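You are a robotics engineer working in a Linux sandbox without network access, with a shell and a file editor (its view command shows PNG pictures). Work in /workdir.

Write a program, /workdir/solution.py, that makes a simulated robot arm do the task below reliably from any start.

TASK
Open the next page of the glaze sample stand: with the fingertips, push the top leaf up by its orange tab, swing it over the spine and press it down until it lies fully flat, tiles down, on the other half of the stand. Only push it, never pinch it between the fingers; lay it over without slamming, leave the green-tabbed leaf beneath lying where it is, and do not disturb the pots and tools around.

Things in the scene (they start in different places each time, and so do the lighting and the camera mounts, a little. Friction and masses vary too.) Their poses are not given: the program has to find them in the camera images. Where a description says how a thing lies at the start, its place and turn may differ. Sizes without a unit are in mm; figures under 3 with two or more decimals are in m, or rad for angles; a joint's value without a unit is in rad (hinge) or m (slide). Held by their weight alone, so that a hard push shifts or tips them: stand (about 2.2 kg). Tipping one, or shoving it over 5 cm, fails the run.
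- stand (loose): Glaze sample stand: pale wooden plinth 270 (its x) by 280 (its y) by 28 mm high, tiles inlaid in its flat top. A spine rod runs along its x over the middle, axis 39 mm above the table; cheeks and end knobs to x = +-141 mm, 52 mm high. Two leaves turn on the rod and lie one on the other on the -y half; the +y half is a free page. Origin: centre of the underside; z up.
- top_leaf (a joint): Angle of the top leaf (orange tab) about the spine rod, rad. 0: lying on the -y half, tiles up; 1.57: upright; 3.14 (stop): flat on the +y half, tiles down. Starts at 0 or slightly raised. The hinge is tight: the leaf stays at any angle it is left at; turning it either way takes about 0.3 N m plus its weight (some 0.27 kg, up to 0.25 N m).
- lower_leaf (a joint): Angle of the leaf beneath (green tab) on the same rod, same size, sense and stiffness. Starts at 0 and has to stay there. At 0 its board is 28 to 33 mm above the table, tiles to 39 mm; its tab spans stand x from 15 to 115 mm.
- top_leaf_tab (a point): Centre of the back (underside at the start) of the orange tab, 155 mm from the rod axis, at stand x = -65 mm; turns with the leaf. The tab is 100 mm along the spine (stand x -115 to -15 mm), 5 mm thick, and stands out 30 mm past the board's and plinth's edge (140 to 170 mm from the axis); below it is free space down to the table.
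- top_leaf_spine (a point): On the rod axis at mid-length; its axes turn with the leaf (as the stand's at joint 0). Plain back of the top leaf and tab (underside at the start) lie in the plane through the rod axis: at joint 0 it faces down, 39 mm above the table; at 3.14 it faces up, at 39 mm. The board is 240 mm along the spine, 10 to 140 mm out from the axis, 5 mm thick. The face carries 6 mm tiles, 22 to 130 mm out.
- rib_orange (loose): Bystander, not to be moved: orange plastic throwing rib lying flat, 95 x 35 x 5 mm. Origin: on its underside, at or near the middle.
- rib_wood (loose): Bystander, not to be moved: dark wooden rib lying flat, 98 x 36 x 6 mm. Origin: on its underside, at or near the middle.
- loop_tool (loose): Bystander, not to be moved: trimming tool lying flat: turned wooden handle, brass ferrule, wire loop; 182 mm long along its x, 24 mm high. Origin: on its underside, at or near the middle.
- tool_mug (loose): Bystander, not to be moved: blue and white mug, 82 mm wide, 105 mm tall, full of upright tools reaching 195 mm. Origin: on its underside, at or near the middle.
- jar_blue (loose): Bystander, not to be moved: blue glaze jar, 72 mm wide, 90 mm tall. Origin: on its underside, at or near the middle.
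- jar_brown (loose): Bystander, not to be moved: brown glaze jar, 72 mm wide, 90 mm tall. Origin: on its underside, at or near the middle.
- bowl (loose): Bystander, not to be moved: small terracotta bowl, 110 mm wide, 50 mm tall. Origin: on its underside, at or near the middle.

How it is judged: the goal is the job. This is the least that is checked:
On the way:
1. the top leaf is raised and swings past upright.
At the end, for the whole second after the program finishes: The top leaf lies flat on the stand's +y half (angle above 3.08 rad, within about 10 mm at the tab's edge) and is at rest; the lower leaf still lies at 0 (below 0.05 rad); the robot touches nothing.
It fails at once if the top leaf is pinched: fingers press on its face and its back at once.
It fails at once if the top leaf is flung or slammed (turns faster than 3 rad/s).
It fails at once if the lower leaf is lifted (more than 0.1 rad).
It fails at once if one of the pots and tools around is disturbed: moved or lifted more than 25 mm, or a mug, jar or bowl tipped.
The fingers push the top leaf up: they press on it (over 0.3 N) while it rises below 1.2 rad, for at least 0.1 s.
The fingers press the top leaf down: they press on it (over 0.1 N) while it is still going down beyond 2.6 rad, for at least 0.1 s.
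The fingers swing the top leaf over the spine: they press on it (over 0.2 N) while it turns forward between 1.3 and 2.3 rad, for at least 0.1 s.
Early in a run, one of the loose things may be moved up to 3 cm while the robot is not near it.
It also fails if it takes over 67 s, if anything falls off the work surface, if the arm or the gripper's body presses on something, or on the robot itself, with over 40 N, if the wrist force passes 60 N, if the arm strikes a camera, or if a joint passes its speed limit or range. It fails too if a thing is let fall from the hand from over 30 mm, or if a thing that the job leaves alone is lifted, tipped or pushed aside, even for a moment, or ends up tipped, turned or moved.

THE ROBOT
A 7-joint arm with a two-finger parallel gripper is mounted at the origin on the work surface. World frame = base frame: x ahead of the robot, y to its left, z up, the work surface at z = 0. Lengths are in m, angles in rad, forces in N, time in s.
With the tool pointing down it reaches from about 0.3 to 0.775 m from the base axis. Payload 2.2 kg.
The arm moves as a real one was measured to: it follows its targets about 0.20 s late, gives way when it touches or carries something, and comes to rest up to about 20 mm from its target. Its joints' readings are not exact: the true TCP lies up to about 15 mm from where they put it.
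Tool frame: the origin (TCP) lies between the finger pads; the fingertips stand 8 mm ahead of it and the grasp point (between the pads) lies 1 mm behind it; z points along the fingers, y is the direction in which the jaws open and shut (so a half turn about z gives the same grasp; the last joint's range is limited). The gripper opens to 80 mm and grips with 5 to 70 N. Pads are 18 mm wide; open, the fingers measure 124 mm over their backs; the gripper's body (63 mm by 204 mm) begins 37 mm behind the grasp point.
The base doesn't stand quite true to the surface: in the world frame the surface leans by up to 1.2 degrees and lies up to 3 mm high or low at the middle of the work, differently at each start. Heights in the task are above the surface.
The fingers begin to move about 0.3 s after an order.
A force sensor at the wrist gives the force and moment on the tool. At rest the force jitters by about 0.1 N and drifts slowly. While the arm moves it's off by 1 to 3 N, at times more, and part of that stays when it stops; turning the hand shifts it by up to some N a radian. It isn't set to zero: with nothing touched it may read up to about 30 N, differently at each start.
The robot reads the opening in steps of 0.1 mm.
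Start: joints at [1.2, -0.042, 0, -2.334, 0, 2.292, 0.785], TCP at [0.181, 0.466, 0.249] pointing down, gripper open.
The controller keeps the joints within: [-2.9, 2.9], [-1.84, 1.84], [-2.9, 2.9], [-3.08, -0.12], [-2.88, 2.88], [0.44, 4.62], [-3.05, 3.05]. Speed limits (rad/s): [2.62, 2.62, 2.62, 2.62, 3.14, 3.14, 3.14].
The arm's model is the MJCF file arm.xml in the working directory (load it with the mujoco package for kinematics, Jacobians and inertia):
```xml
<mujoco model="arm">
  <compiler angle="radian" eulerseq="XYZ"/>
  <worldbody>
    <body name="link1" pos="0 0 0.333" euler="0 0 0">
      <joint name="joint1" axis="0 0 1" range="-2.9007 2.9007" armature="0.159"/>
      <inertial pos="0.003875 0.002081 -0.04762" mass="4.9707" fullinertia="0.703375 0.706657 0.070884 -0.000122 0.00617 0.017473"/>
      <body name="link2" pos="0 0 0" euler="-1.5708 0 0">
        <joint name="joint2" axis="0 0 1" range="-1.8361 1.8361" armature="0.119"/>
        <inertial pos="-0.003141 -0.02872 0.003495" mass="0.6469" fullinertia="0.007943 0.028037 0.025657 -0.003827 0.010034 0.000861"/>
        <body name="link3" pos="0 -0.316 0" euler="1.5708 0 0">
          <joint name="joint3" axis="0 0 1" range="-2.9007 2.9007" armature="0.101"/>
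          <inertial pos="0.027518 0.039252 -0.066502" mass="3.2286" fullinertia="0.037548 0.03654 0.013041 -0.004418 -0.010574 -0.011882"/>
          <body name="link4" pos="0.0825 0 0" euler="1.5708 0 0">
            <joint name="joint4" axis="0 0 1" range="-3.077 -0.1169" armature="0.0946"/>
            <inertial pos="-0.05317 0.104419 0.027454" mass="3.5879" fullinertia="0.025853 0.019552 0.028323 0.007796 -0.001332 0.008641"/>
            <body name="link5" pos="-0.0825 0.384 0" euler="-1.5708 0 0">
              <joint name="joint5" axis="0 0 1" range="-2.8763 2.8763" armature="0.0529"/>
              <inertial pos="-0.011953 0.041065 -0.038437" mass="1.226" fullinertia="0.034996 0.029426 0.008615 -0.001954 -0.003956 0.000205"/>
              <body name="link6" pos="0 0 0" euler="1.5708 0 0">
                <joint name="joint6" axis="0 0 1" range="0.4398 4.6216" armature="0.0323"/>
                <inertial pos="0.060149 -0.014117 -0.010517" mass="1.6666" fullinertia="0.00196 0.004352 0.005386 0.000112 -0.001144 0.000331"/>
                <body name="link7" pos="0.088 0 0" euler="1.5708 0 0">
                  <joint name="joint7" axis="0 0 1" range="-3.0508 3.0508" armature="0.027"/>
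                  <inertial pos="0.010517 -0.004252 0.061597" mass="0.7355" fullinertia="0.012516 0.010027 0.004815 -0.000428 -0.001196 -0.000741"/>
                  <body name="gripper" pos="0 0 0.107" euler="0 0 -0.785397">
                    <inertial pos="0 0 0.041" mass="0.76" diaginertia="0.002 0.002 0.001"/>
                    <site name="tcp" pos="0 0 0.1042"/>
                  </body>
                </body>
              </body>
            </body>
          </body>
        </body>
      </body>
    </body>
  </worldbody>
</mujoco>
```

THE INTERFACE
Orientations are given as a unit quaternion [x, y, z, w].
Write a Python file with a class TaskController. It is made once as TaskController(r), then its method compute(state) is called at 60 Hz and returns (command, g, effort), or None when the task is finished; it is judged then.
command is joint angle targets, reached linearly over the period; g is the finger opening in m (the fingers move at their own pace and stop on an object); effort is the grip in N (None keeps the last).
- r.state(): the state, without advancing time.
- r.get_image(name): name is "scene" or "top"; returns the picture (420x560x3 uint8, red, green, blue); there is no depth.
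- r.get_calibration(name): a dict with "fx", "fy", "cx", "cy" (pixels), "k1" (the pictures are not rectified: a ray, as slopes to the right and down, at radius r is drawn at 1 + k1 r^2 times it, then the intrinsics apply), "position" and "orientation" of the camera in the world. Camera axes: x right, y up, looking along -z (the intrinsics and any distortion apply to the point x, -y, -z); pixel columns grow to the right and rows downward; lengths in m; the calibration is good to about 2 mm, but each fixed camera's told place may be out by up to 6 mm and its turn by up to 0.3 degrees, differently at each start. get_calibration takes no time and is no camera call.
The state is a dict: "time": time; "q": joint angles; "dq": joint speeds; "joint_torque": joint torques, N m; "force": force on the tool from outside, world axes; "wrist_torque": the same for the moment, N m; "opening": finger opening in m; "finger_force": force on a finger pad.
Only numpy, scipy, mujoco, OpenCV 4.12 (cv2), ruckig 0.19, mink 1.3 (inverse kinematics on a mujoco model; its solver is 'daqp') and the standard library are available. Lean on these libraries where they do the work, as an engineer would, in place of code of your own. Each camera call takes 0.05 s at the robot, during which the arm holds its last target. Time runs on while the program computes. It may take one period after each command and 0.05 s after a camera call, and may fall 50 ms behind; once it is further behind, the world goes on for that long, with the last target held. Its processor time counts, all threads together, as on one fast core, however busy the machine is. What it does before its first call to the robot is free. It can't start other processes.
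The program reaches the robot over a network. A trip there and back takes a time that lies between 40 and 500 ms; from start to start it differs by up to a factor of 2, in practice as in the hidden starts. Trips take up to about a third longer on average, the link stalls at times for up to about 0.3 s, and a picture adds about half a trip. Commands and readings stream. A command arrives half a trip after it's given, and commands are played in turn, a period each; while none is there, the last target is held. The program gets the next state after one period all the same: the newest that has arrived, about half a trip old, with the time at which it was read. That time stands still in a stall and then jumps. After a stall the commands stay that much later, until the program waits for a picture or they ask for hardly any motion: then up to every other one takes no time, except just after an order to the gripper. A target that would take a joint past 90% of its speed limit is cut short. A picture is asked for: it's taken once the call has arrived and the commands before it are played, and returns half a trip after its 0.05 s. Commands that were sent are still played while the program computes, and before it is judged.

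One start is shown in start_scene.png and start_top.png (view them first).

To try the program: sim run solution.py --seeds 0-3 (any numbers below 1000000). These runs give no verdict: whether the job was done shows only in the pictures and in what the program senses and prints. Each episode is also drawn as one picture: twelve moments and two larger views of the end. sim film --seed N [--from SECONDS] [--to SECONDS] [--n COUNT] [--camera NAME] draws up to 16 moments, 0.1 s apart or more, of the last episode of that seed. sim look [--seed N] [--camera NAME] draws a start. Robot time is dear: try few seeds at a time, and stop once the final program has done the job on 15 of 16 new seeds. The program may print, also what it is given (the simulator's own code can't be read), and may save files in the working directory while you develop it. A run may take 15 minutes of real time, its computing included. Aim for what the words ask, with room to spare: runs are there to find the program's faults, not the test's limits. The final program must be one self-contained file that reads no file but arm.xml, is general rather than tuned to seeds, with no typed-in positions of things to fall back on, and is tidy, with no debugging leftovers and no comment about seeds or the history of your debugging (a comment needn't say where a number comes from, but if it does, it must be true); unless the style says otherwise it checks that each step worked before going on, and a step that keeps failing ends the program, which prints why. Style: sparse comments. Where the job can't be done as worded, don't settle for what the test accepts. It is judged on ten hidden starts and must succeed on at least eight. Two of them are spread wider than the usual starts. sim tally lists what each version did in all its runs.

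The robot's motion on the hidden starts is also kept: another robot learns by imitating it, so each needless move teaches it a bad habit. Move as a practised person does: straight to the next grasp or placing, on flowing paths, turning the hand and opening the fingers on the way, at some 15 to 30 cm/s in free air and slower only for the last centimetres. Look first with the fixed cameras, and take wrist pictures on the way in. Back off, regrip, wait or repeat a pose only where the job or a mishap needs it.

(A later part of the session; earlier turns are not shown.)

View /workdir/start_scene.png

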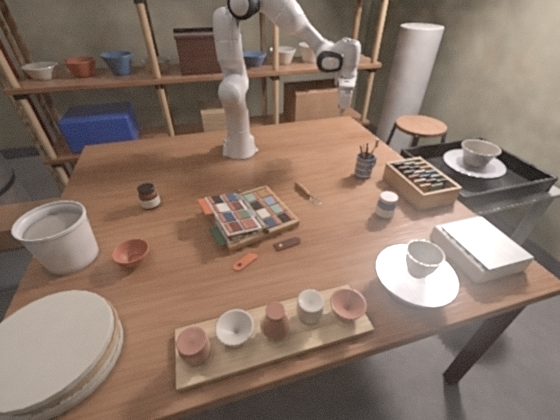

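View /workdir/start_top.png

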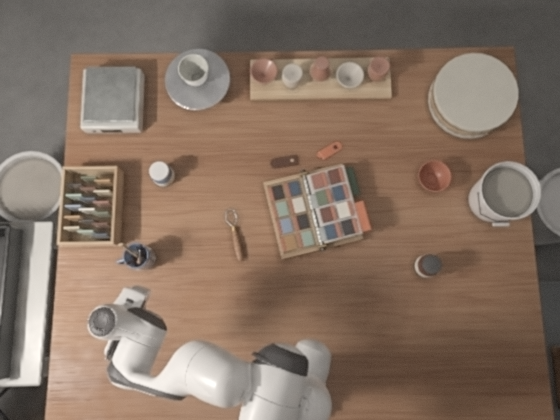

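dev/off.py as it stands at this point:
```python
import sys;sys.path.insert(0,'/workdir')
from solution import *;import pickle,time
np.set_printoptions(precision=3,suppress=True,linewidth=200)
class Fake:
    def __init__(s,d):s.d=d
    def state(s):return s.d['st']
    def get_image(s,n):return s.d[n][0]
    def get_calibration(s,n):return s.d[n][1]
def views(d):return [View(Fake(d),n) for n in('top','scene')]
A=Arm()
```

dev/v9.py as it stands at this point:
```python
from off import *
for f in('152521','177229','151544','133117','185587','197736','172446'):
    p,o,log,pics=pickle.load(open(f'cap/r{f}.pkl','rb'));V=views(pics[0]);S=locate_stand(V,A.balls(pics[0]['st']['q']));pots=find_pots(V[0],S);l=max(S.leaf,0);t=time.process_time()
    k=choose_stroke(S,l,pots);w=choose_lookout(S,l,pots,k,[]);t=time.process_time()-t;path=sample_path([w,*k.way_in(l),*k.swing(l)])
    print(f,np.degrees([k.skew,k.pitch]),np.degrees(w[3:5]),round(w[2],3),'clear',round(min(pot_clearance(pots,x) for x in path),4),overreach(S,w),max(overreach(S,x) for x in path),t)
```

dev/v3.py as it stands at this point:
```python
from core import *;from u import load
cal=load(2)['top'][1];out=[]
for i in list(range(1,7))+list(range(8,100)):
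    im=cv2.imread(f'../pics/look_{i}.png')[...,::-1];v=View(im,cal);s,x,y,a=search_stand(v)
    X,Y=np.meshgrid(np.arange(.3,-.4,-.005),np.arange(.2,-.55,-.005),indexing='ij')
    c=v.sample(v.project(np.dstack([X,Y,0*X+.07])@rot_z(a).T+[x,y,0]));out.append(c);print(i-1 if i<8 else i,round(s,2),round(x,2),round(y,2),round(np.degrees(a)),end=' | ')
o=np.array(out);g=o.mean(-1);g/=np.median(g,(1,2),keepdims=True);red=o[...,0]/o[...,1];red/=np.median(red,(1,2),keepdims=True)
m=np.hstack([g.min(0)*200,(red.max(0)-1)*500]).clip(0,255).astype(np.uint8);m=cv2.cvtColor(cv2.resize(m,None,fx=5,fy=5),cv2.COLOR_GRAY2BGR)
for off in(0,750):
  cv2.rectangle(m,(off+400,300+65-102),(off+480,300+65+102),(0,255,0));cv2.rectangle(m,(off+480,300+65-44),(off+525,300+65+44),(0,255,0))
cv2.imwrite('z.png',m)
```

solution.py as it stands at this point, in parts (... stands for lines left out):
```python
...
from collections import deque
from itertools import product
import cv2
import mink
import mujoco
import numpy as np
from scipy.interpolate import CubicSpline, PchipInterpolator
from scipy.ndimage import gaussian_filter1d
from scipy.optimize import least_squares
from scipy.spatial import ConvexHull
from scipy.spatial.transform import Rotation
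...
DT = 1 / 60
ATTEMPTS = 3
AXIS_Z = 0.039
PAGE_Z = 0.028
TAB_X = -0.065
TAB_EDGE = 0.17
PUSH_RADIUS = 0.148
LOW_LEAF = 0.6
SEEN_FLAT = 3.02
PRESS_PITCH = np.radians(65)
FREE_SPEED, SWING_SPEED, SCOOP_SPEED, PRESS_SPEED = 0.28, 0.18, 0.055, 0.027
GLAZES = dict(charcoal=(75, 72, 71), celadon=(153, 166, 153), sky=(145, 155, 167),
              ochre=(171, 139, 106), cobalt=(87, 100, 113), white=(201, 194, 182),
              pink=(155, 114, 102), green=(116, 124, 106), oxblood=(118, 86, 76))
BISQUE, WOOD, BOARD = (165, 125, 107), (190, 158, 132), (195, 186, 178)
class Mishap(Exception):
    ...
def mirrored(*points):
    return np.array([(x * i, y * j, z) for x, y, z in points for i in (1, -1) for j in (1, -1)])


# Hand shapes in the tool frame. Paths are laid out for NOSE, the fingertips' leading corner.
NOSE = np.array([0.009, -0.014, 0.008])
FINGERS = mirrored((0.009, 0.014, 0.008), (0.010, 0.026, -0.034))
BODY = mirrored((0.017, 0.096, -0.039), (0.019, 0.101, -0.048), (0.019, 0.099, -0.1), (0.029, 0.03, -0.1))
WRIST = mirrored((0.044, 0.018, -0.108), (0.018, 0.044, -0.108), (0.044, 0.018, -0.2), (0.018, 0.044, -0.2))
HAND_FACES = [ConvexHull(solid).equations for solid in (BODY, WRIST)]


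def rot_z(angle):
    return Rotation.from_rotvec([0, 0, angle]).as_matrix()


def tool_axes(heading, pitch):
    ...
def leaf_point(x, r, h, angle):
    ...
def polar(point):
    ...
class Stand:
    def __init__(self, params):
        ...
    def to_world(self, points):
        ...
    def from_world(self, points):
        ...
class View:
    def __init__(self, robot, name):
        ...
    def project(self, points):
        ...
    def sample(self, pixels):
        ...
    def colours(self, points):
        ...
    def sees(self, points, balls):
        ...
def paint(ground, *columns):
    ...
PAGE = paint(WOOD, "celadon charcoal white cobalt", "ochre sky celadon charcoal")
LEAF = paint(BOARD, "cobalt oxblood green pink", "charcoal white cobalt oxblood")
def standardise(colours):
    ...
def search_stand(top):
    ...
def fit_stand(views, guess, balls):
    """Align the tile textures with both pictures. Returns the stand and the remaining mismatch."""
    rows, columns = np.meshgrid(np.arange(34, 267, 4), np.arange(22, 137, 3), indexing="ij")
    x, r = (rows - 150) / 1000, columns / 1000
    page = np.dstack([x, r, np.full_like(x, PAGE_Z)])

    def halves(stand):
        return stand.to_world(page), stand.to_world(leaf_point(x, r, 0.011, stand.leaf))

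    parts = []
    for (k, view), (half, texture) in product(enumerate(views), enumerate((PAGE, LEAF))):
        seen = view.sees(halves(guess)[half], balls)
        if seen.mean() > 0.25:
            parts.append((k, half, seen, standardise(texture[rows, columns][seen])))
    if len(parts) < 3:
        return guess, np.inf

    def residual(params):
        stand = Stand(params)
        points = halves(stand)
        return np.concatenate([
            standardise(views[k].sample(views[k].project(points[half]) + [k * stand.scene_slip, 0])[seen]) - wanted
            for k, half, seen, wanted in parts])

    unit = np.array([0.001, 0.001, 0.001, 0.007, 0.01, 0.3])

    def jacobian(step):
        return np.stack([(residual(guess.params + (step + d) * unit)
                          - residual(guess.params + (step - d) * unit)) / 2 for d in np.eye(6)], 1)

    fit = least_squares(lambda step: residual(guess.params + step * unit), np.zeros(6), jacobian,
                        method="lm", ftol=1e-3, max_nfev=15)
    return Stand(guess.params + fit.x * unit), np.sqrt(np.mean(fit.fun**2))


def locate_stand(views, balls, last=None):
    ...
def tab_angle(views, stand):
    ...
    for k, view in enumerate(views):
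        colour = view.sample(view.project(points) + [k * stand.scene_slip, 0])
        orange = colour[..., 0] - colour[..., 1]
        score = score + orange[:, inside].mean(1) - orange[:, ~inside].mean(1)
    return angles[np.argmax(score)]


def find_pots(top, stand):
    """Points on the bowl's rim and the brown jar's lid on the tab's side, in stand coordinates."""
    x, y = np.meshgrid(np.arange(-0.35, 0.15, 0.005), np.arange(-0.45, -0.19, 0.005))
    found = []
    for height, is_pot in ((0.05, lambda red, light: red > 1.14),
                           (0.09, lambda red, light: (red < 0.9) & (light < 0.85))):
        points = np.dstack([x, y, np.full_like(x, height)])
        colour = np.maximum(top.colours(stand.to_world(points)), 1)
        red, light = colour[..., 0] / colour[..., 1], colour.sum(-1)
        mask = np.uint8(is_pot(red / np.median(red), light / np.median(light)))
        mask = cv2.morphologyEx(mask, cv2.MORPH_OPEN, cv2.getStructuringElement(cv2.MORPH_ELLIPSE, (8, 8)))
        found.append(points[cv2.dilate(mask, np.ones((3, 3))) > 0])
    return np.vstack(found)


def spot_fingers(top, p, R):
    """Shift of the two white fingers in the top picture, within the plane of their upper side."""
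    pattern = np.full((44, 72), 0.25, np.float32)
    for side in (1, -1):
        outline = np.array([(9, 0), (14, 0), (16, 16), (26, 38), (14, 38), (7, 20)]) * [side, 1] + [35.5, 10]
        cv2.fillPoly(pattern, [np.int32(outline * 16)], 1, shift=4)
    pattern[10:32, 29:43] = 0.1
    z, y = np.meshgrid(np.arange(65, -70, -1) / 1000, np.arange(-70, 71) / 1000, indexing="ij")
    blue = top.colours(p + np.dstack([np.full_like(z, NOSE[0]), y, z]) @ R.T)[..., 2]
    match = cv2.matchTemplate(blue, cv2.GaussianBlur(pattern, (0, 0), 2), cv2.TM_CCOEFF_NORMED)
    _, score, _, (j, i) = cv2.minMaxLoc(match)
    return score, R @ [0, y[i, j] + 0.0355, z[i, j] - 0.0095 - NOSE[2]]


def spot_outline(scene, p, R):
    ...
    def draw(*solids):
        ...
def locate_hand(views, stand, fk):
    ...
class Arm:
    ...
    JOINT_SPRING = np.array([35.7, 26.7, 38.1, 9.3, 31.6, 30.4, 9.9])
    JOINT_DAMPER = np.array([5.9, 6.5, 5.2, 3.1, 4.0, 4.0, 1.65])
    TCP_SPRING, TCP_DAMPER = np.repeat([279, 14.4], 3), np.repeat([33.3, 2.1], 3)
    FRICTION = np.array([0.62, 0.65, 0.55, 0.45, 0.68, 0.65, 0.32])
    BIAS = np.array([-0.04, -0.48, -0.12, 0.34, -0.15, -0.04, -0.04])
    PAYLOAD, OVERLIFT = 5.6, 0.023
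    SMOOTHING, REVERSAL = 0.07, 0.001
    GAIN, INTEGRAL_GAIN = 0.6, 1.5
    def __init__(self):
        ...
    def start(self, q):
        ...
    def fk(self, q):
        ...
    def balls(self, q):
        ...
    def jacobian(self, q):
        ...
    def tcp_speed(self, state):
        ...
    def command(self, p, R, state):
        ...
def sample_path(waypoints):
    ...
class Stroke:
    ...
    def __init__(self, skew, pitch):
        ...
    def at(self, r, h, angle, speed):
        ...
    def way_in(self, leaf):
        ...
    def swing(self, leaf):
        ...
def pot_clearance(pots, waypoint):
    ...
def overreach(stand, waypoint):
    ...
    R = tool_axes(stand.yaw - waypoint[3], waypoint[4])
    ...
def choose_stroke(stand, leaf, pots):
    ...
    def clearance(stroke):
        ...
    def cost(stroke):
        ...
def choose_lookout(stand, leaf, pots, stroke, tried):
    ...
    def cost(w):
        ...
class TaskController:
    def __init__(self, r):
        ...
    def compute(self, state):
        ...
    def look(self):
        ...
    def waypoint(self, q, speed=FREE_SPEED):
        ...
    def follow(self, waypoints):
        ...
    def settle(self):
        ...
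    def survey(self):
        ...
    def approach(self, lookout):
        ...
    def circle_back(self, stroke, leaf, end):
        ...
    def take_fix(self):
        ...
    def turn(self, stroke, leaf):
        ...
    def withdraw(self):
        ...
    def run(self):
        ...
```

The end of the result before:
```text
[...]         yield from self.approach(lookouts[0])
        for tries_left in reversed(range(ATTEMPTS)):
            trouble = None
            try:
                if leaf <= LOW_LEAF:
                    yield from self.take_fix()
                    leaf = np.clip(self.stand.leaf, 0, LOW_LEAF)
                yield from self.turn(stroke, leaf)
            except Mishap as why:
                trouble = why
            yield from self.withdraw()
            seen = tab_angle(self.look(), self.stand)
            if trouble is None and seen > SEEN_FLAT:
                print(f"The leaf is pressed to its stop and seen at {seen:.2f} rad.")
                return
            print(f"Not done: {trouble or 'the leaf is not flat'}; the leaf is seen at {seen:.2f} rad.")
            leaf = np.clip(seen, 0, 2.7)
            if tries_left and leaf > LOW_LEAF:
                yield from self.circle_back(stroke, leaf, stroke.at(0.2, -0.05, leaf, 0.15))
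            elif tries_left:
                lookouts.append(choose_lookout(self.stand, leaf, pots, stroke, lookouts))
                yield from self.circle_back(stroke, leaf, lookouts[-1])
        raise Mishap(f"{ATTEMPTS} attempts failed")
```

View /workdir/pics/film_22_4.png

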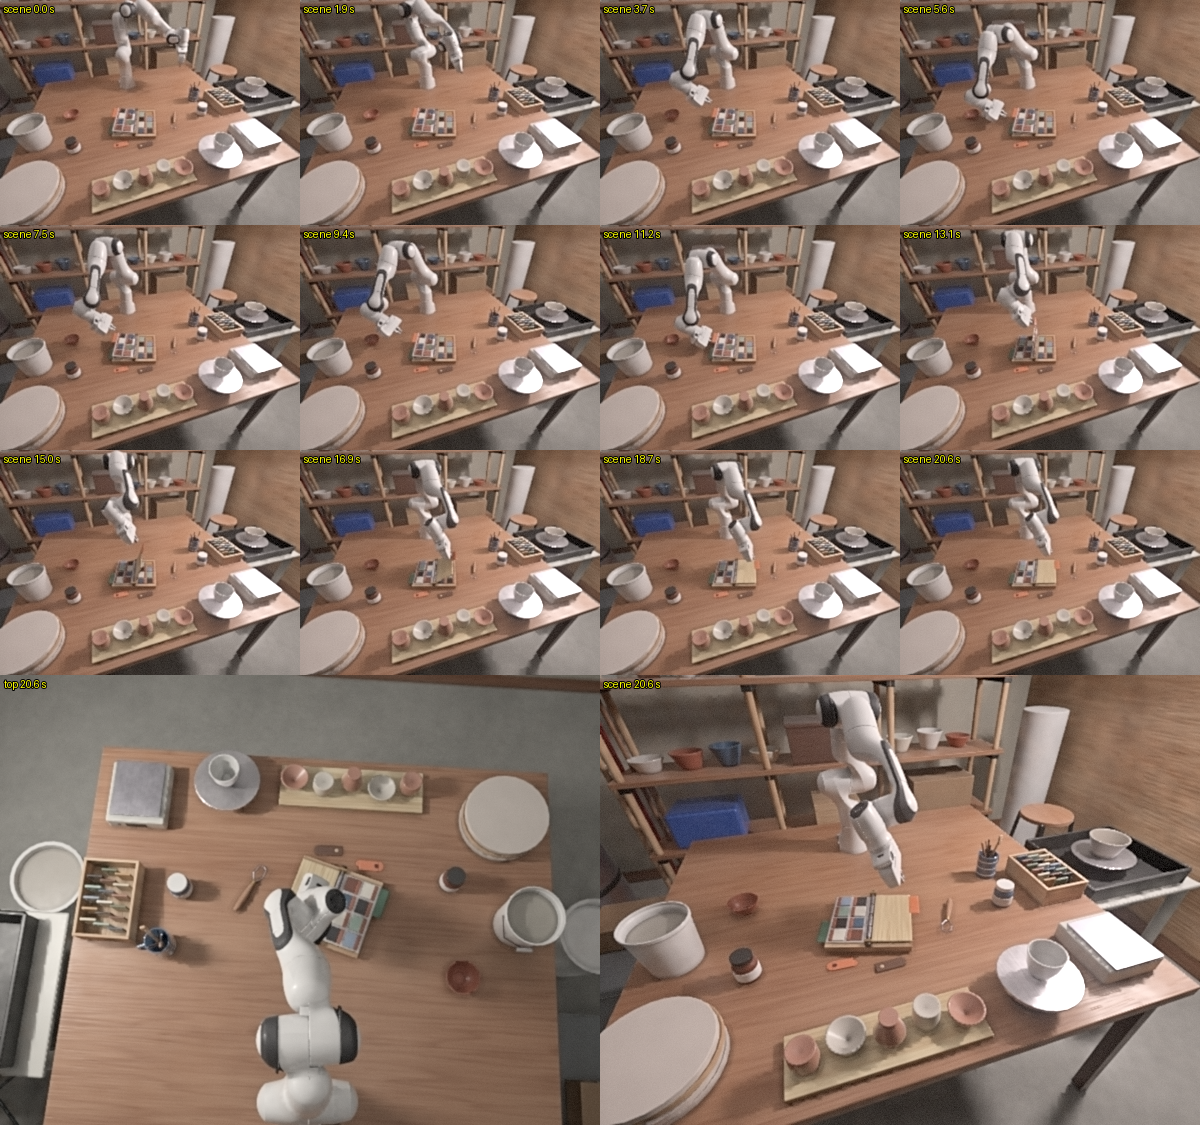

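```bash
cd /workdir; for s in $(seq 100 259); do sim look --seed $s --camera top >/dev/null; done; cd dev; cat > v10.py <<'E'
from off import *
for f in('152521','177229','151544','133117','185587','197736','190036'):
    p,o,log,pics=pickle.load(open(f'cap/r{f}.pkl','rb'));d=pics[1];V=views(d);B=A.balls(d['st']['q']);S=Stand(p);e=[]
    for a in np.arange(6)*1.05:
        s=locate_stand(V,B,Stand(p+[.03*np.cos(a),.03*np.sin(a),0,.05*np.cos(2*a),0,0]));e.append(np.abs(s.params-p)[:5])
    x,r=np.meshgrid(np.linspace(-.11,.11,20),np.linspace(.02,.135,12))
    print(f,np.max(e,0)*1e3,'search',np.array(search_stand(V[0]))-p[[0,1,3]],'seen',[round(v.sees(S.to_world(np.dstack([x,sg*r,0*x+.04])),B).mean(),2) for v in V for sg in(1,-1)])
cal=pickle.load(open('cap/s2.pkl','rb'))['top'][1];ims=[];P=[]
for i in range(8,260):
    d={'top':(cv2.imread(f'../pics/look_{i}.png')[...,::-1],cal),'st':{'q':0}};v=View(Fake(d),'top');x,y,a=search_stand(v);s=Stand([x,y,0,a,0,0]);p=find_pots(v,s);P.append((x,y,a))
    try:
        k=choose_stroke(s,0,p);w=choose_lookout(s,0,p,k,[]);path=sample_path([w,*k.way_in(0),*k.swing(0)])[::4];c=min(pot_clearance(p,u) for u in path);ov=max(overreach(s,u) for u in path);msg=(np.degrees([k.skew,k.pitch,*w[3:5]]),round(c,3),round(ov,3))
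    except Mishap as m: msg=m;c=-1
    if c<.03 or ov>0 or k.skew>0:
        print(i,s.params[[0,1,3]],msg);im=d['top'][0].copy()
        for u in v.project(s.to_world(p)).round().astype(int): im[u[1],u[0]]=(0,255,0)
        ims.append(cv2.putText(im[120:320,280:500].copy(),str(i),(2,195),0,.6,(255,255,0)))
print(np.min(P,0),np.max(P,0));ims+=[ims[0]*0]*(-len(ims)%8)
cv2.imwrite('m.png',np.vstack([np.hstack(ims[i:i+8]) for i in range(0,len(ims),8)])[...,::-1])
E
python v10.py
```

View /workdir/dev/m.png

```text
152521 [3.46  0.059 2.438 3.617 2.979] search [-0.001  0.002  0.057] seen [np.float64(1.0), np.float64(1.0), np.float64(1.0), np.float64(1.0)]
177229 [0.445 0.064 0.235 5.111 2.974] search [-0.001  0.003  0.   ] seen [np.float64(1.0), np.float64(1.0), np.float64(1.0), np.float64(1.0)]
151544 [ 0.656  0.612  1.778 33.557 50.116] search [-0.001 -0.002  0.068] seen [np.float64(1.0), np.float64(1.0), np.float64(1.0), np.float64(1.0)]
133117 [ 1.682  0.781  2.735 14.051 85.172] search [0.001 0.003 0.032] seen [np.float64(1.0), np.float64(1.0), np.float64(1.0), np.float64(1.0)]
185587 [0.037 0.026 0.046 0.352 0.318] search [0.001 0.003 0.019] seen [np.float64(1.0), np.float64(1.0), np.float64(1.0), np.float64(1.0)]
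197736 [0.191 0.242 0.136 1.559 1.47 ] search [-0.004  0.001  0.031] seen [np.float64(1.0), np.float64(1.0), np.float64(1.0), np.float64(1.0)]
190036 [ 2.051  2.263  0.731 28.213 36.023] search [-0.001  0.002 -0.022] seen [np.float64(1.0), np.float64(1.0), np.float64(1.0), np.float64(1.0)]
27 [ 0.713 -0.065 -0.105] (array([ 5., 38.,  5., 38.]), np.float64(0.068), 0)
37 [ 0.575 -0.101  0.209] (array([15., 38., 20., 38.]), np.float64(0.02), 0)
44 [ 0.521 -0.119  0.524] (array([10., 56., 35., 44.]), np.float64(0.023), np.float64(0.005))
50 [0.539 0.055 0.628] (array([10., 38., 25., 38.]), np.float64(0.096), 0)
56 [ 0.605 -0.041  0.105] (array([ 0., 38.,  5., 38.]), np.float64(0.02), 0)
71 [ 0.635 -0.077  0.314] (array([35., 38., 35., 38.]), np.float64(0.021), 0)
73 [0.635 0.007 0.733] (array([60., 38., 60., 44.]), np.float64(0.087), np.float64(0.012))
80 [ 0.599 -0.131 -0.209] (array([ 0., 38.,  0., 38.]), np.float64(0.026), 0)
81 [0.647 0.055 0.419] (array([25., 38., 25., 38.]), np.float64(0.058), 0)
82 [ 0.611 -0.035  0.209] (array([ 5., 38., 10., 38.]), np.float64(1.0), 0)
83 [ 0.425 -0.131 -0.105] (array([ 0., 68., 15., 44.]), np.float64(0.007), 0)
84 [0.629 0.199 0.628] (array([25., 38., 25., 41.]), np.float64(1.0), 0)
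92 [ 0.659 -0.131  0.209] (array([15., 68., 40., 44.]), np.float64(0.01), np.float64(0.009))
93 [0.677 0.067 0.209] (array([10., 38., 10., 38.]), np.float64(1.0), 0)
99 [0.629 0.145 0.419] (array([ 5., 38.,  5., 41.]), np.float64(1.0), np.float64(0.0))
106 [ 0.683 -0.131 -0.105] (array([ 0., 53.,  5., 44.]), np.float64(0.02), np.float64(0.001))
110 [ 0.677 -0.065  0.   ] (array([ 5., 38.,  5., 38.]), np.float64(0.018), 0)
111 [ 0.593 -0.113  0.209] (array([ 0., 56., 20., 44.]), np.float64(0.015), 0)
114 [ 0.461 -0.167  0.105] (array([ 0., 38., 25., 41.]), np.float64(0.012), 0)
120 [ 0.509 -0.113 -0.209] (array([ 5., 44.,  5., 44.]), np.float64(0.017), 0)
122 [ 0.563 -0.161 -0.209] (array([ 0., 38.,  0., 38.]), np.float64(0.019), 0)
123 [ 0.569 -0.149 -0.314] (array([ 0., 44.,  0., 44.]), np.float64(0.017), 0)
124 [0.653 0.109 0.314] (array([ 5., 38.,  5., 41.]), np.float64(1.0), 0)
125 [ 0.647 -0.107 -0.209] (array([ 0., 38.,  0., 38.]), np.float64(0.026), 0)
126 [0.557 0.007 0.419] (array([ 0., 38., 20., 38.]), np.float64(1.0), np.float64(0.001))
127 [ 0.629 -0.047  0.628] (array([55., 41., 60., 44.]), np.float64(0.022), np.float64(0.011))
134 [ 0.521 -0.089  0.209] (array([ 0., 38., 20., 38.]), np.float64(0.027), 0)
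135 [ 0.569 -0.113  0.314] (array([ 0., 59., 25., 44.]), np.float64(0.016), 0)
136 [ 0.617 -0.155  0.   ] (array([45., 38., 45., 38.]), np.float64(0.019), 0)
137 [0.653 0.031 0.524] (array([45., 38., 45., 38.]), np.float64(0.075), 0)
143 [0.659 0.121 0.419] (array([20., 38., 20., 38.]), np.float64(1.0), 0)
144 [ 0.515 -0.149 -0.733] (array([ 0., 38.,  0., 38.]), np.float64(0.021), 0)
147 [0.569 0.151 0.628] (array([10., 38., 15., 38.]), np.float64(1.0), 0)
149 [ 0.563 -0.137 -0.105] (array([ 0., 44.,  5., 44.]), np.float64(0.018), 0)
151 [0.617 0.085 0.419] (array([10., 38., 10., 38.]), np.float64(1.0), np.float64(0.0))
152 [ 0.503 -0.119  0.   ] (array([ 0., 53., 10., 44.]), np.float64(0.012), 0)
153 [0.671 0.007 0.105] (array([ 5., 38.,  5., 38.]), np.float64(0.064), 0)
162 [0.557 0.043 0.524] (array([10., 38., 20., 38.]), np.float64(0.116), 0)
163 [ 0.605 -0.071  0.314] (array([25., 38., 25., 38.]), np.float64(0.024), 0)
168 [0.611 0.037 0.419] (array([15., 38., 15., 41.]), np.float64(0.107), 0)
178 [0.635 0.055 0.314] (array([10., 38., 10., 38.]), np.float64(1.0), 0)
189 [ 0.659 -0.107 -0.105] (array([ 0., 38.,  0., 38.]), np.float64(0.023), 0)
190 [ 0.503 -0.131 -0.105] (array([ 0., 68., 10., 44.]), np.float64(0.01), 0)
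198 [0.629 0.079 0.314] (array([ 5., 38.,  5., 38.]), np.float64(1.0), 0)
212 [ 0.425 -0.107 -0.209] (array([ 0., 41.,  5., 41.]), np.float64(0.025), 0)
215 [ 0.593 -0.077  0.419] (array([20., 53., 35., 44.]), np.float64(0.019), 0)
216 [ 0.713 -0.059  0.   ] (array([15., 38., 15., 38.]), np.float64(0.056), 0)
217 [0.701 0.145 0.628] (array([55., 38., 55., 38.]), np.float64(1.0), 0)
220 [ 0.515 -0.125 -0.209] (array([ 0., 38.,  0., 38.]), np.float64(0.017), 0)
223 [ 0.473 -0.089 -0.105] (array([ 0., 38.,  5., 38.]), np.float64(0.018), 0)
224 [ 0.581 -0.119 -0.105] (array([10., 38., 20., 38.]), np.float64(0.023), 0)
230 [ 0.641 -0.005  0.733] (array([60., 38., 60., 44.]), np.float64(0.085), np.float64(0.023))
234 [ 0.701 -0.005  0.105] (array([15., 38., 15., 38.]), np.float64(1.0), 0)
236 [0.611 0.061 0.524] (array([25., 38., 25., 38.]), np.float64(1.0), 0)
239 [ 0.527 -0.089 -0.419] (array([ 0., 38.,  0., 38.]), np.float64(0.027), 0)
240 [ 0.659 -0.011  0.314] (array([25., 38., 25., 41.]), np.float64(0.027), 0)
[ 0.419 -0.167 -0.838] [0.713 0.211 0.733]
```

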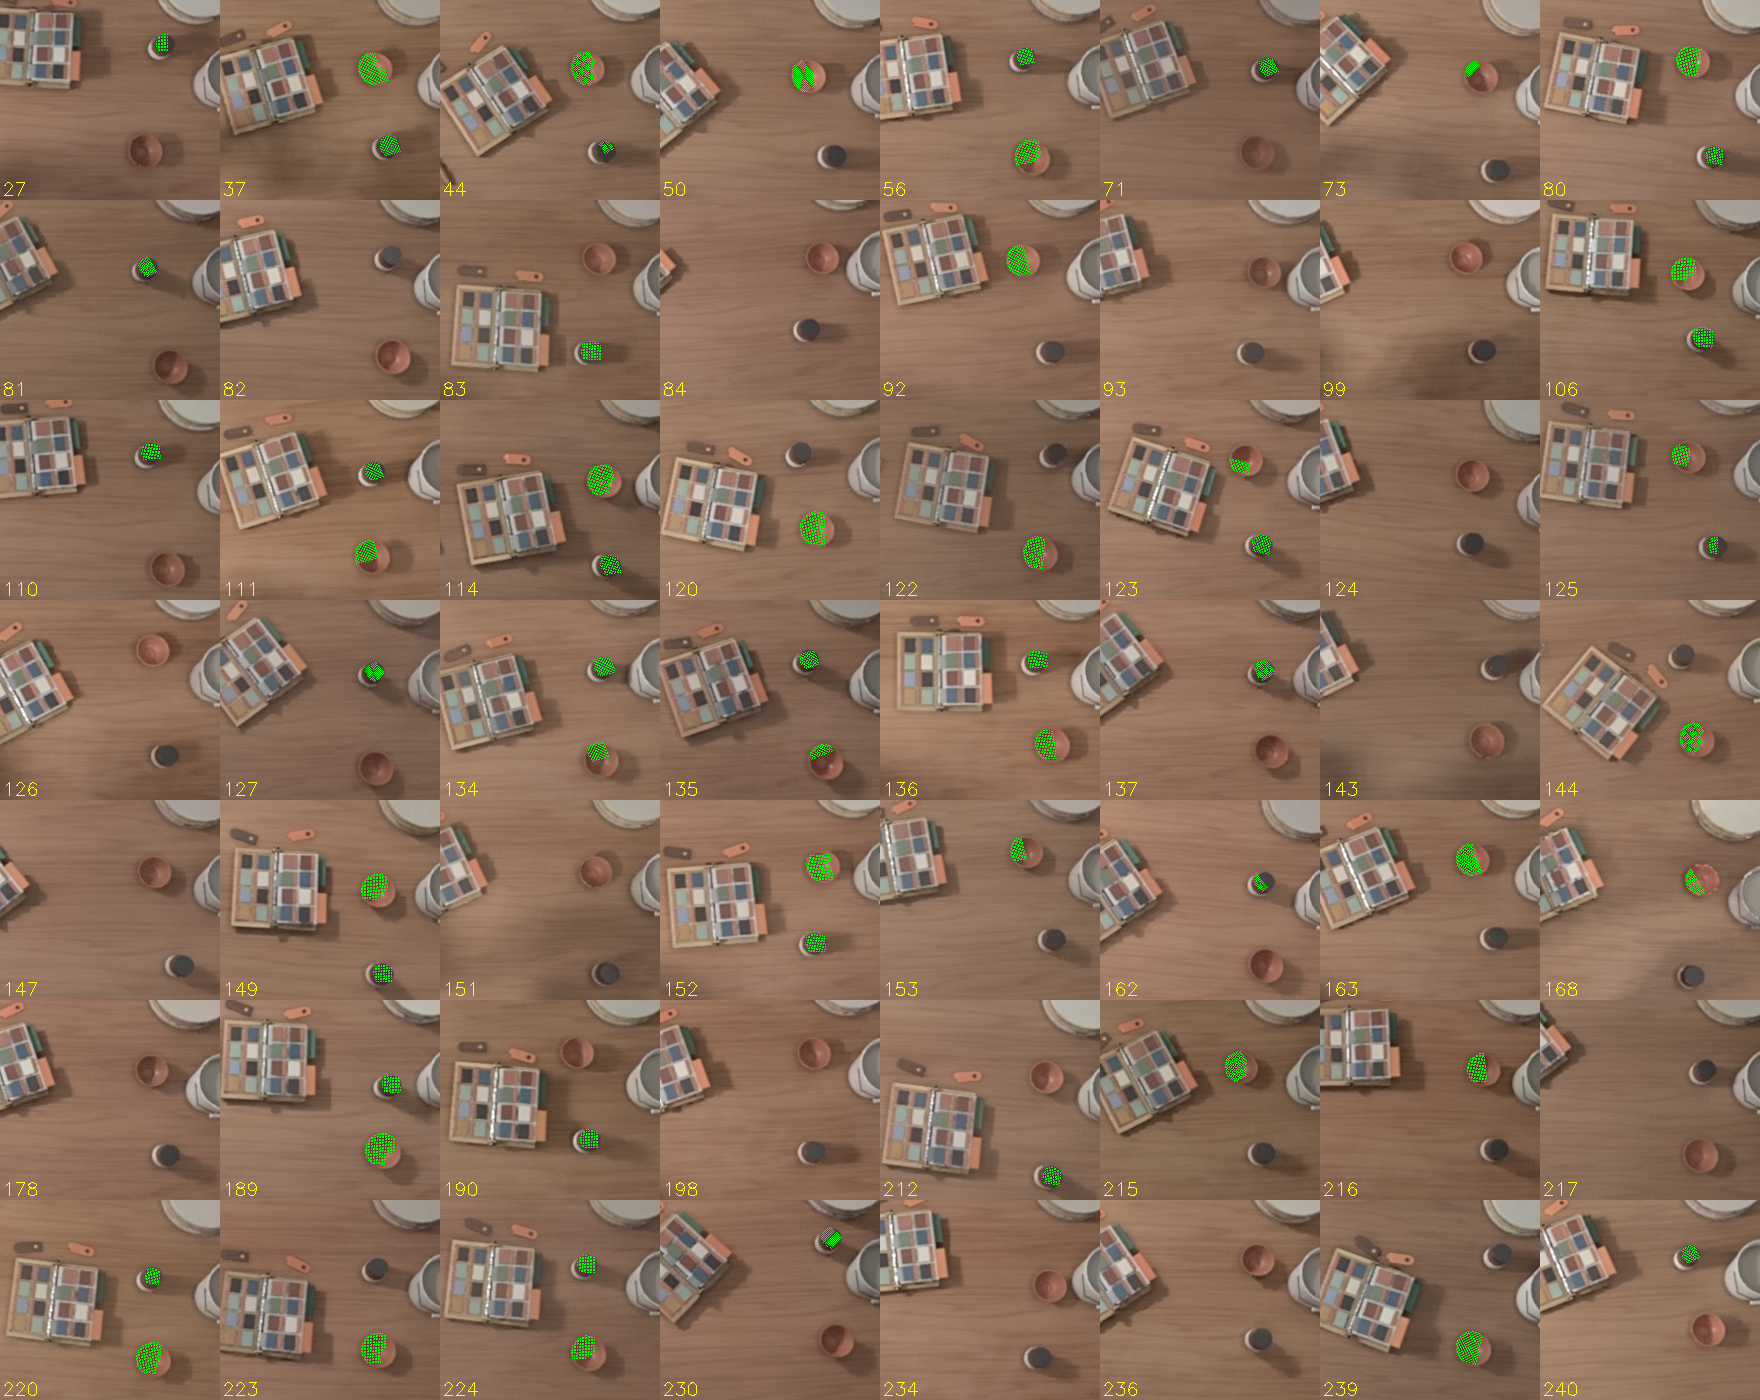

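```bash
cd /workdir/dev; cat > v11.py <<'E'
from off import *
rows=[]
for i in(2,3):
  V=views(pickle.load(open(f'cap/s{i}.pkl','rb')));row=[]
  x,y=np.meshgrid(np.arange(.85,.4,-.002),np.arange(-.4,-.85,-.002),indexing='ij')
  for h in(.12,.14,.16,.18):
    a,b=[v.colours(np.dstack([x,y,0*x+h])) for v in V];row.append(cv2.resize(np.dstack([a[...,2],b[...,2],b[...,2]]),None,fx=2,fy=2))
  rows.append(np.hstack(row));c=V[0].colours(np.dstack([x,y,0*x+.15]));r=c[...,0]/c[...,1];l=c.sum(-1);print((r/r[112,5])[112,::6],(l/l[112,5])[112,::6])
cv2.imwrite('m.png',np.vstack(rows).clip(0,255).astype(np.uint8))
E
python v11.py
```

View /workdir/dev/m.png

```text
[1.035 0.98  0.951 1.036 0.843 0.876 0.916 0.853 0.924 0.866 0.864 0.861 0.861 0.846 0.83  0.844 0.828 0.647 0.639 0.639 0.642 0.635 0.634 0.635 0.632 0.633 0.629 0.621 0.624 0.625 0.633 0.63  0.628
 0.63  0.628 0.618 0.622 0.624] [0.936 1.047 1.152 0.946 1.76  1.739 1.645 1.85  0.924 0.956 0.914 0.851 0.883 1.01  1.144 1.109 1.015 2.352 1.163 1.198 1.257 1.344 1.392 1.468 1.5   1.455 1.838 2.312 2.367 1.659 0.768 0.826 0.865
 0.921 1.446 1.793 1.834 0.453]
[1.005 1.    0.908 0.963 0.828 0.801 0.802 0.845 0.973 1.042 1.028 1.054 1.039 1.025 1.013 1.033 1.048 0.998 0.847 0.817 0.82  0.823 0.824 0.825 0.818 0.811 0.806 0.802 0.799 0.801 0.816 0.812 0.813
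 0.812 0.812   nan   nan   nan] [ 1.054  0.956  1.527  0.76   0.697  0.663  0.642  0.632  0.779  0.791  0.828  0.755  0.818  0.864  0.877  0.795  0.744  0.794  1.631  1.159  0.812  0.857  0.899  0.908  0.952  1.09   1.477  1.738
  1.727  1.343  0.653  0.71   0.693  0.724 -0.031  0.     0.     0.   ]
/workdir/dev/v11.py:8: RuntimeWarning: invalid value encountered in divide
  rows.append(np.hstack(row));c=V[0].colours(np.dstack([x,y,0*x+.15]));r=c[...,0]/c[...,1];l=c.sum(-1);print((r/r[112,5])[112,::6],(l/l[112,5])[112,::6])
```

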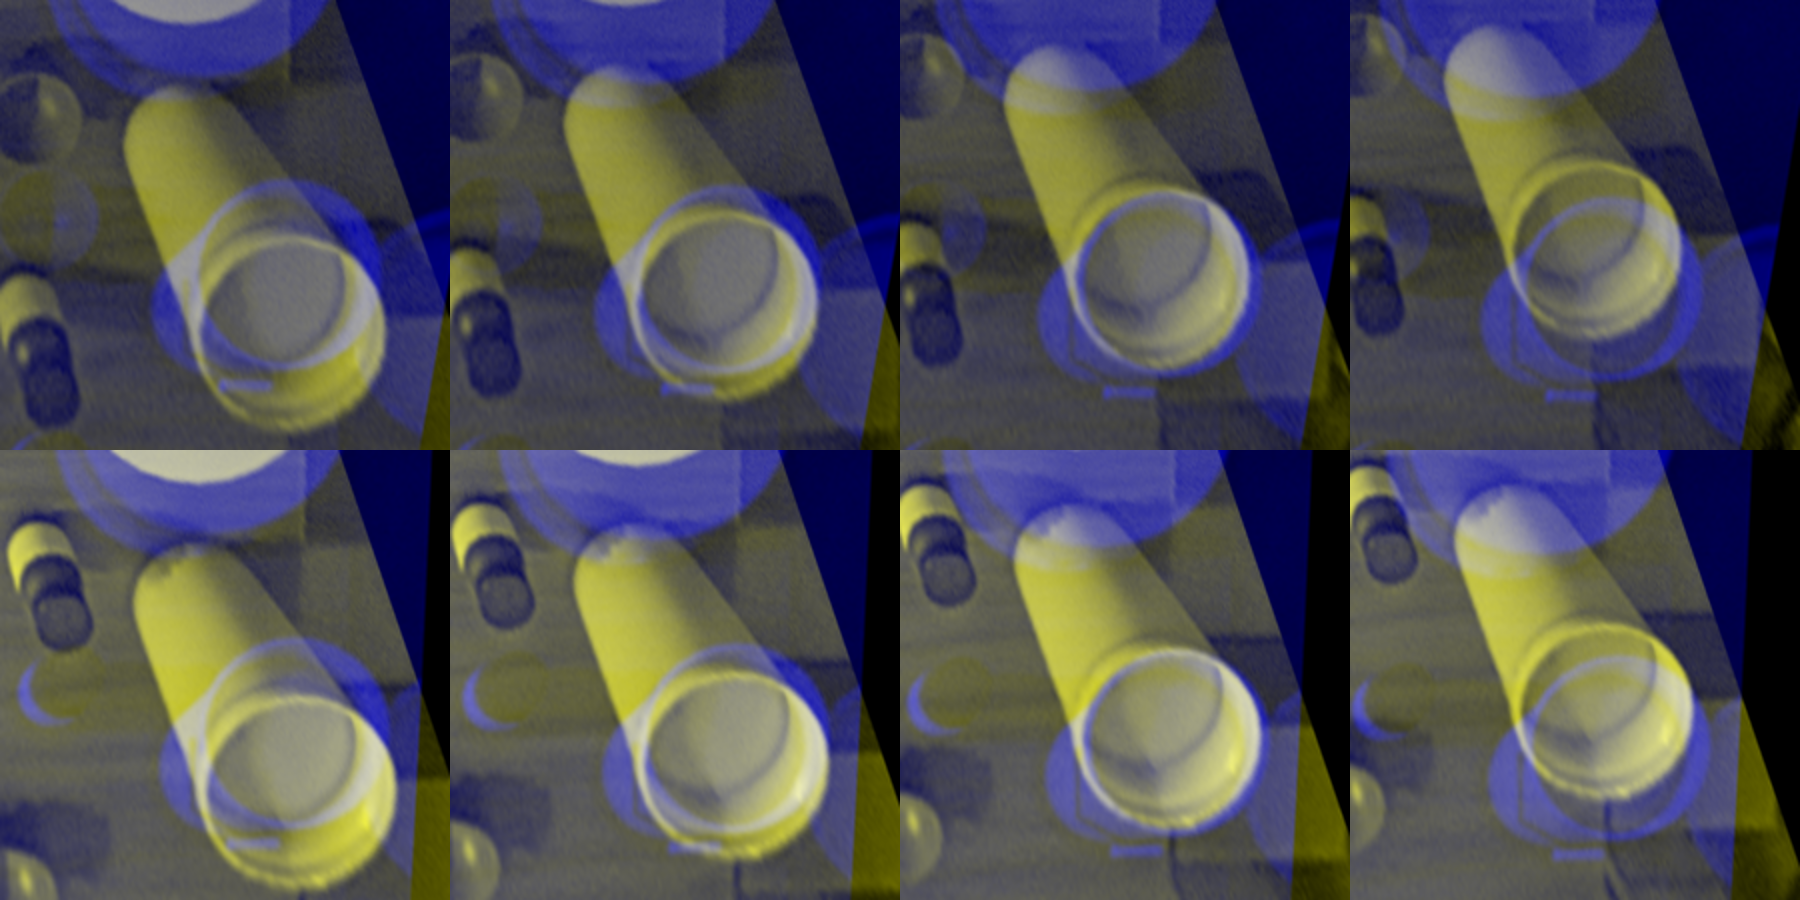

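```bash
cd /workdir; python - <<'E'
s=open('solution.py').read()
a=s.index('def find_pots');b=s.index('def spot_fingers')
s=s[:a]+'''def find_pots(top, stand):
    """Points on top of the bowl, the brown jar and the bucket on the tab's side, in stand coordinates."""
    x, y = np.meshgrid(np.arange(-0.45, 0.25, 0.005), np.arange(-0.65, -0.19, 0.005))
    near = (y > -0.42) & (np.abs(x) < 0.3)
    kinds = ((0.05, 8, lambda red, light: red > 1.14),
             (0.09, 8, lambda red, light: (red < 0.9) & (light < 0.85)),
             (0.16, 23, lambda red, light: (red < 0.87) & (y < -0.33)))
    found = []
    for height, cells, is_pot in kinds:
        points = np.dstack([x, y, np.full_like(x, height)])
        colour = np.maximum(top.colours(stand.to_world(points)), 1)
        red, light = colour[..., 0] / colour[..., 1], colour.sum(-1)
        mask = np.uint8(is_pot(red / np.median(red[near]), light / np.median(light[near])))
        mask = cv2.morphologyEx(mask, cv2.MORPH_OPEN, cv2.getStructuringElement(cv2.MORPH_ELLIPSE, (cells, cells)))
        found.append(points[cv2.dilate(mask, np.ones((3, 3))) > 0])
    found = np.vstack(found)
    return found[np.hypot(found[:, 0] - TAB_X, found[:, 1] + TAB_EDGE) < 0.34]


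'''+s[b:]
s=s.replace("(0.044, 0.018, -0.2), (0.018, 0.044, -0.2))","(0.044, 0.018, -0.3), (0.018, 0.044, -0.3))")
s=s.replace("HAND_FACES = [ConvexHull(solid).equations for solid in (BODY, WRIST)]","WRIST_LUG = mirrored((0.025, 0.045, -0.106), (0.025, 0.045, -0.14)) + [0, 0.045, 0]\nHAND_FACES = [ConvexHull(solid).equations for solid in (BODY, WRIST, WRIST_LUG)]")
s=s.replace("ftol=1e-3, max_nfev=15","ftol=2e-4, max_nfev=40")
open('solution.py','w').write(s)
s=open('dev/v10.py').read()
s=s.replace("if c<.03 or ov>0 or k.skew>0:","""q=np.array([0,.5,0,-2,.5,2,-1.5]);R=tool_axes(a-w[3],w[4]);t=s.to_world(np.array(w[:3]))-R@NOSE;A.config.update(q);A.tool.set_target(mink.SE3.from_rotation_and_translation(mink.SO3.from_matrix(R),t))
    for _ in range(40): A.config.integrate_inplace(mink.solve_ik(A.config,[A.tool,A.elbow],1,'daqp',1e-3,limits=A.limits),.5)
    q=A.config.q.copy();X,r=np.meshgrid(np.linspace(-.11,.11,20),np.linspace(.02,.135,12));seen=v.sees(s.to_world(np.dstack([X,-r,0*X+.04])),A.balls(q)).mean();Q.append(np.r_[q,seen])
    if c<.02 or k.pitch>.7:""").replace("P=[]","P=[];Q=[]").replace("print(np.min(P,0)","print(np.min(Q,0),np.max(Q,0),np.min(P,0)").replace("im[120:320,280:500]","im[120:320,320:540]")
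open('dev/v10.py','w').write(s)
E
cd dev; python v10.py
```

View /workdir/dev/m.png

```text
152521 [0.087 0.021 0.167 0.76  2.351] search [-0.001  0.002  0.057] seen [np.float64(1.0), np.float64(1.0), np.float64(1.0), np.float64(1.0)]
177229 [0.018 0.022 0.038 0.606 0.86 ] search [-0.001  0.003  0.   ] seen [np.float64(1.0), np.float64(1.0), np.float64(1.0), np.float64(1.0)]
151544 [0.015 0.008 0.067 0.203 0.589] search [-0.001 -0.002  0.068] seen [np.float64(1.0), np.float64(1.0), np.float64(1.0), np.float64(1.0)]
133117 [0.016 0.008 0.021 0.232 0.547] search [0.001 0.003 0.032] seen [np.float64(1.0), np.float64(1.0), np.float64(1.0), np.float64(1.0)]
185587 [0.022 0.03  0.044 0.191 0.708] search [0.001 0.003 0.019] seen [np.float64(1.0), np.float64(1.0), np.float64(1.0), np.float64(1.0)]
197736 [0.096 0.079 0.054 0.794 0.46 ] search [-0.004  0.001  0.031] seen [np.float64(1.0), np.float64(1.0), np.float64(1.0), np.float64(1.0)]
190036 [0.088 0.031 0.049 0.408 1.7  ] search [-0.001  0.002 -0.022] seen [np.float64(1.0), np.float64(1.0), np.float64(1.0), np.float64(1.0)]
37 [ 0.575 -0.101  0.209] (array([10., 41., 20., 41.]), np.float64(0.018), 0)
44 [ 0.521 -0.119  0.524] (array([10., 56., 35., 44.]), np.float64(0.023), np.float64(0.005))
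80 [ 0.599 -0.131 -0.209] (array([ 0., 41.,  0., 41.]), np.float64(0.019), 0)
83 [ 0.425 -0.131 -0.105] (array([ 0., 68., 15., 44.]), np.float64(0.007), 0)
92 [ 0.659 -0.131  0.209] (array([15., 68., 50., 44.]), np.float64(0.01), np.float64(0.005))
106 [ 0.683 -0.131 -0.105] (array([ 0., 53.,  5., 44.]), np.float64(0.02), np.float64(0.001))
107 [ 0.497 -0.059  0.105] (array([ 5., 38., 15., 38.]), np.float64(0.019), 0)
111 [ 0.593 -0.113  0.209] (array([ 0., 56., 20., 44.]), np.float64(0.015), 0)
114 [ 0.461 -0.167  0.105] (array([ 0., 47., 35., 44.]), np.float64(0.017), 0)
120 [ 0.509 -0.113 -0.209] (array([ 5., 44.,  5., 44.]), np.float64(0.017), 0)
122 [ 0.563 -0.161 -0.209] (array([ 0., 38.,  0., 44.]), np.float64(0.019), 0)
123 [ 0.569 -0.149 -0.314] (array([ 0., 44.,  0., 44.]), np.float64(0.017), 0)
127 [ 0.629 -0.047  0.628] (array([55., 41., 60., 44.]), np.float64(0.022), np.float64(0.011))
129 [ 0.617 -0.137 -0.209] (array([ 5., 41.,  5., 41.]), np.float64(0.018), 0)
134 [ 0.521 -0.089  0.209] (array([ 0., 41., 20., 41.]), np.float64(0.023), 0)
135 [ 0.569 -0.113  0.314] (array([ 0., 59., 25., 44.]), np.float64(0.016), 0)
136 [ 0.617 -0.155  0.   ] (array([45., 38., 60., 38.]), np.float64(0.019), 0)
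149 [ 0.563 -0.137 -0.105] (array([ 0., 44.,  5., 44.]), np.float64(0.018), 0)
152 [ 0.503 -0.119  0.   ] (array([ 0., 53., 10., 44.]), np.float64(0.012), 0)
163 [ 0.605 -0.071  0.314] (array([20., 41., 20., 44.]), np.float64(0.026), 0)
190 [ 0.503 -0.131 -0.105] (array([ 0., 68., 10., 44.]), np.float64(0.01), 0)
212 [ 0.425 -0.107 -0.209] (array([ 0., 41.,  5., 41.]), np.float64(0.025), 0)
215 [ 0.593 -0.077  0.419] (array([20., 53., 35., 44.]), np.float64(0.019), 0)
220 [ 0.515 -0.125 -0.209] (array([ 0., 38.,  0., 38.]), np.float64(0.017), 0)
223 [ 0.473 -0.089 -0.105] (array([ 0., 38.,  5., 38.]), np.float64(0.018), 0)
[-0.782  0.149 -0.266 -2.708  0.643  1.506 -2.012  1.   ] [-0.25   1.116  0.052 -0.991  1.748  2.327 -1.315  1.   ] [ 0.419 -0.167 -0.838] [0.713 0.211 0.733]
```

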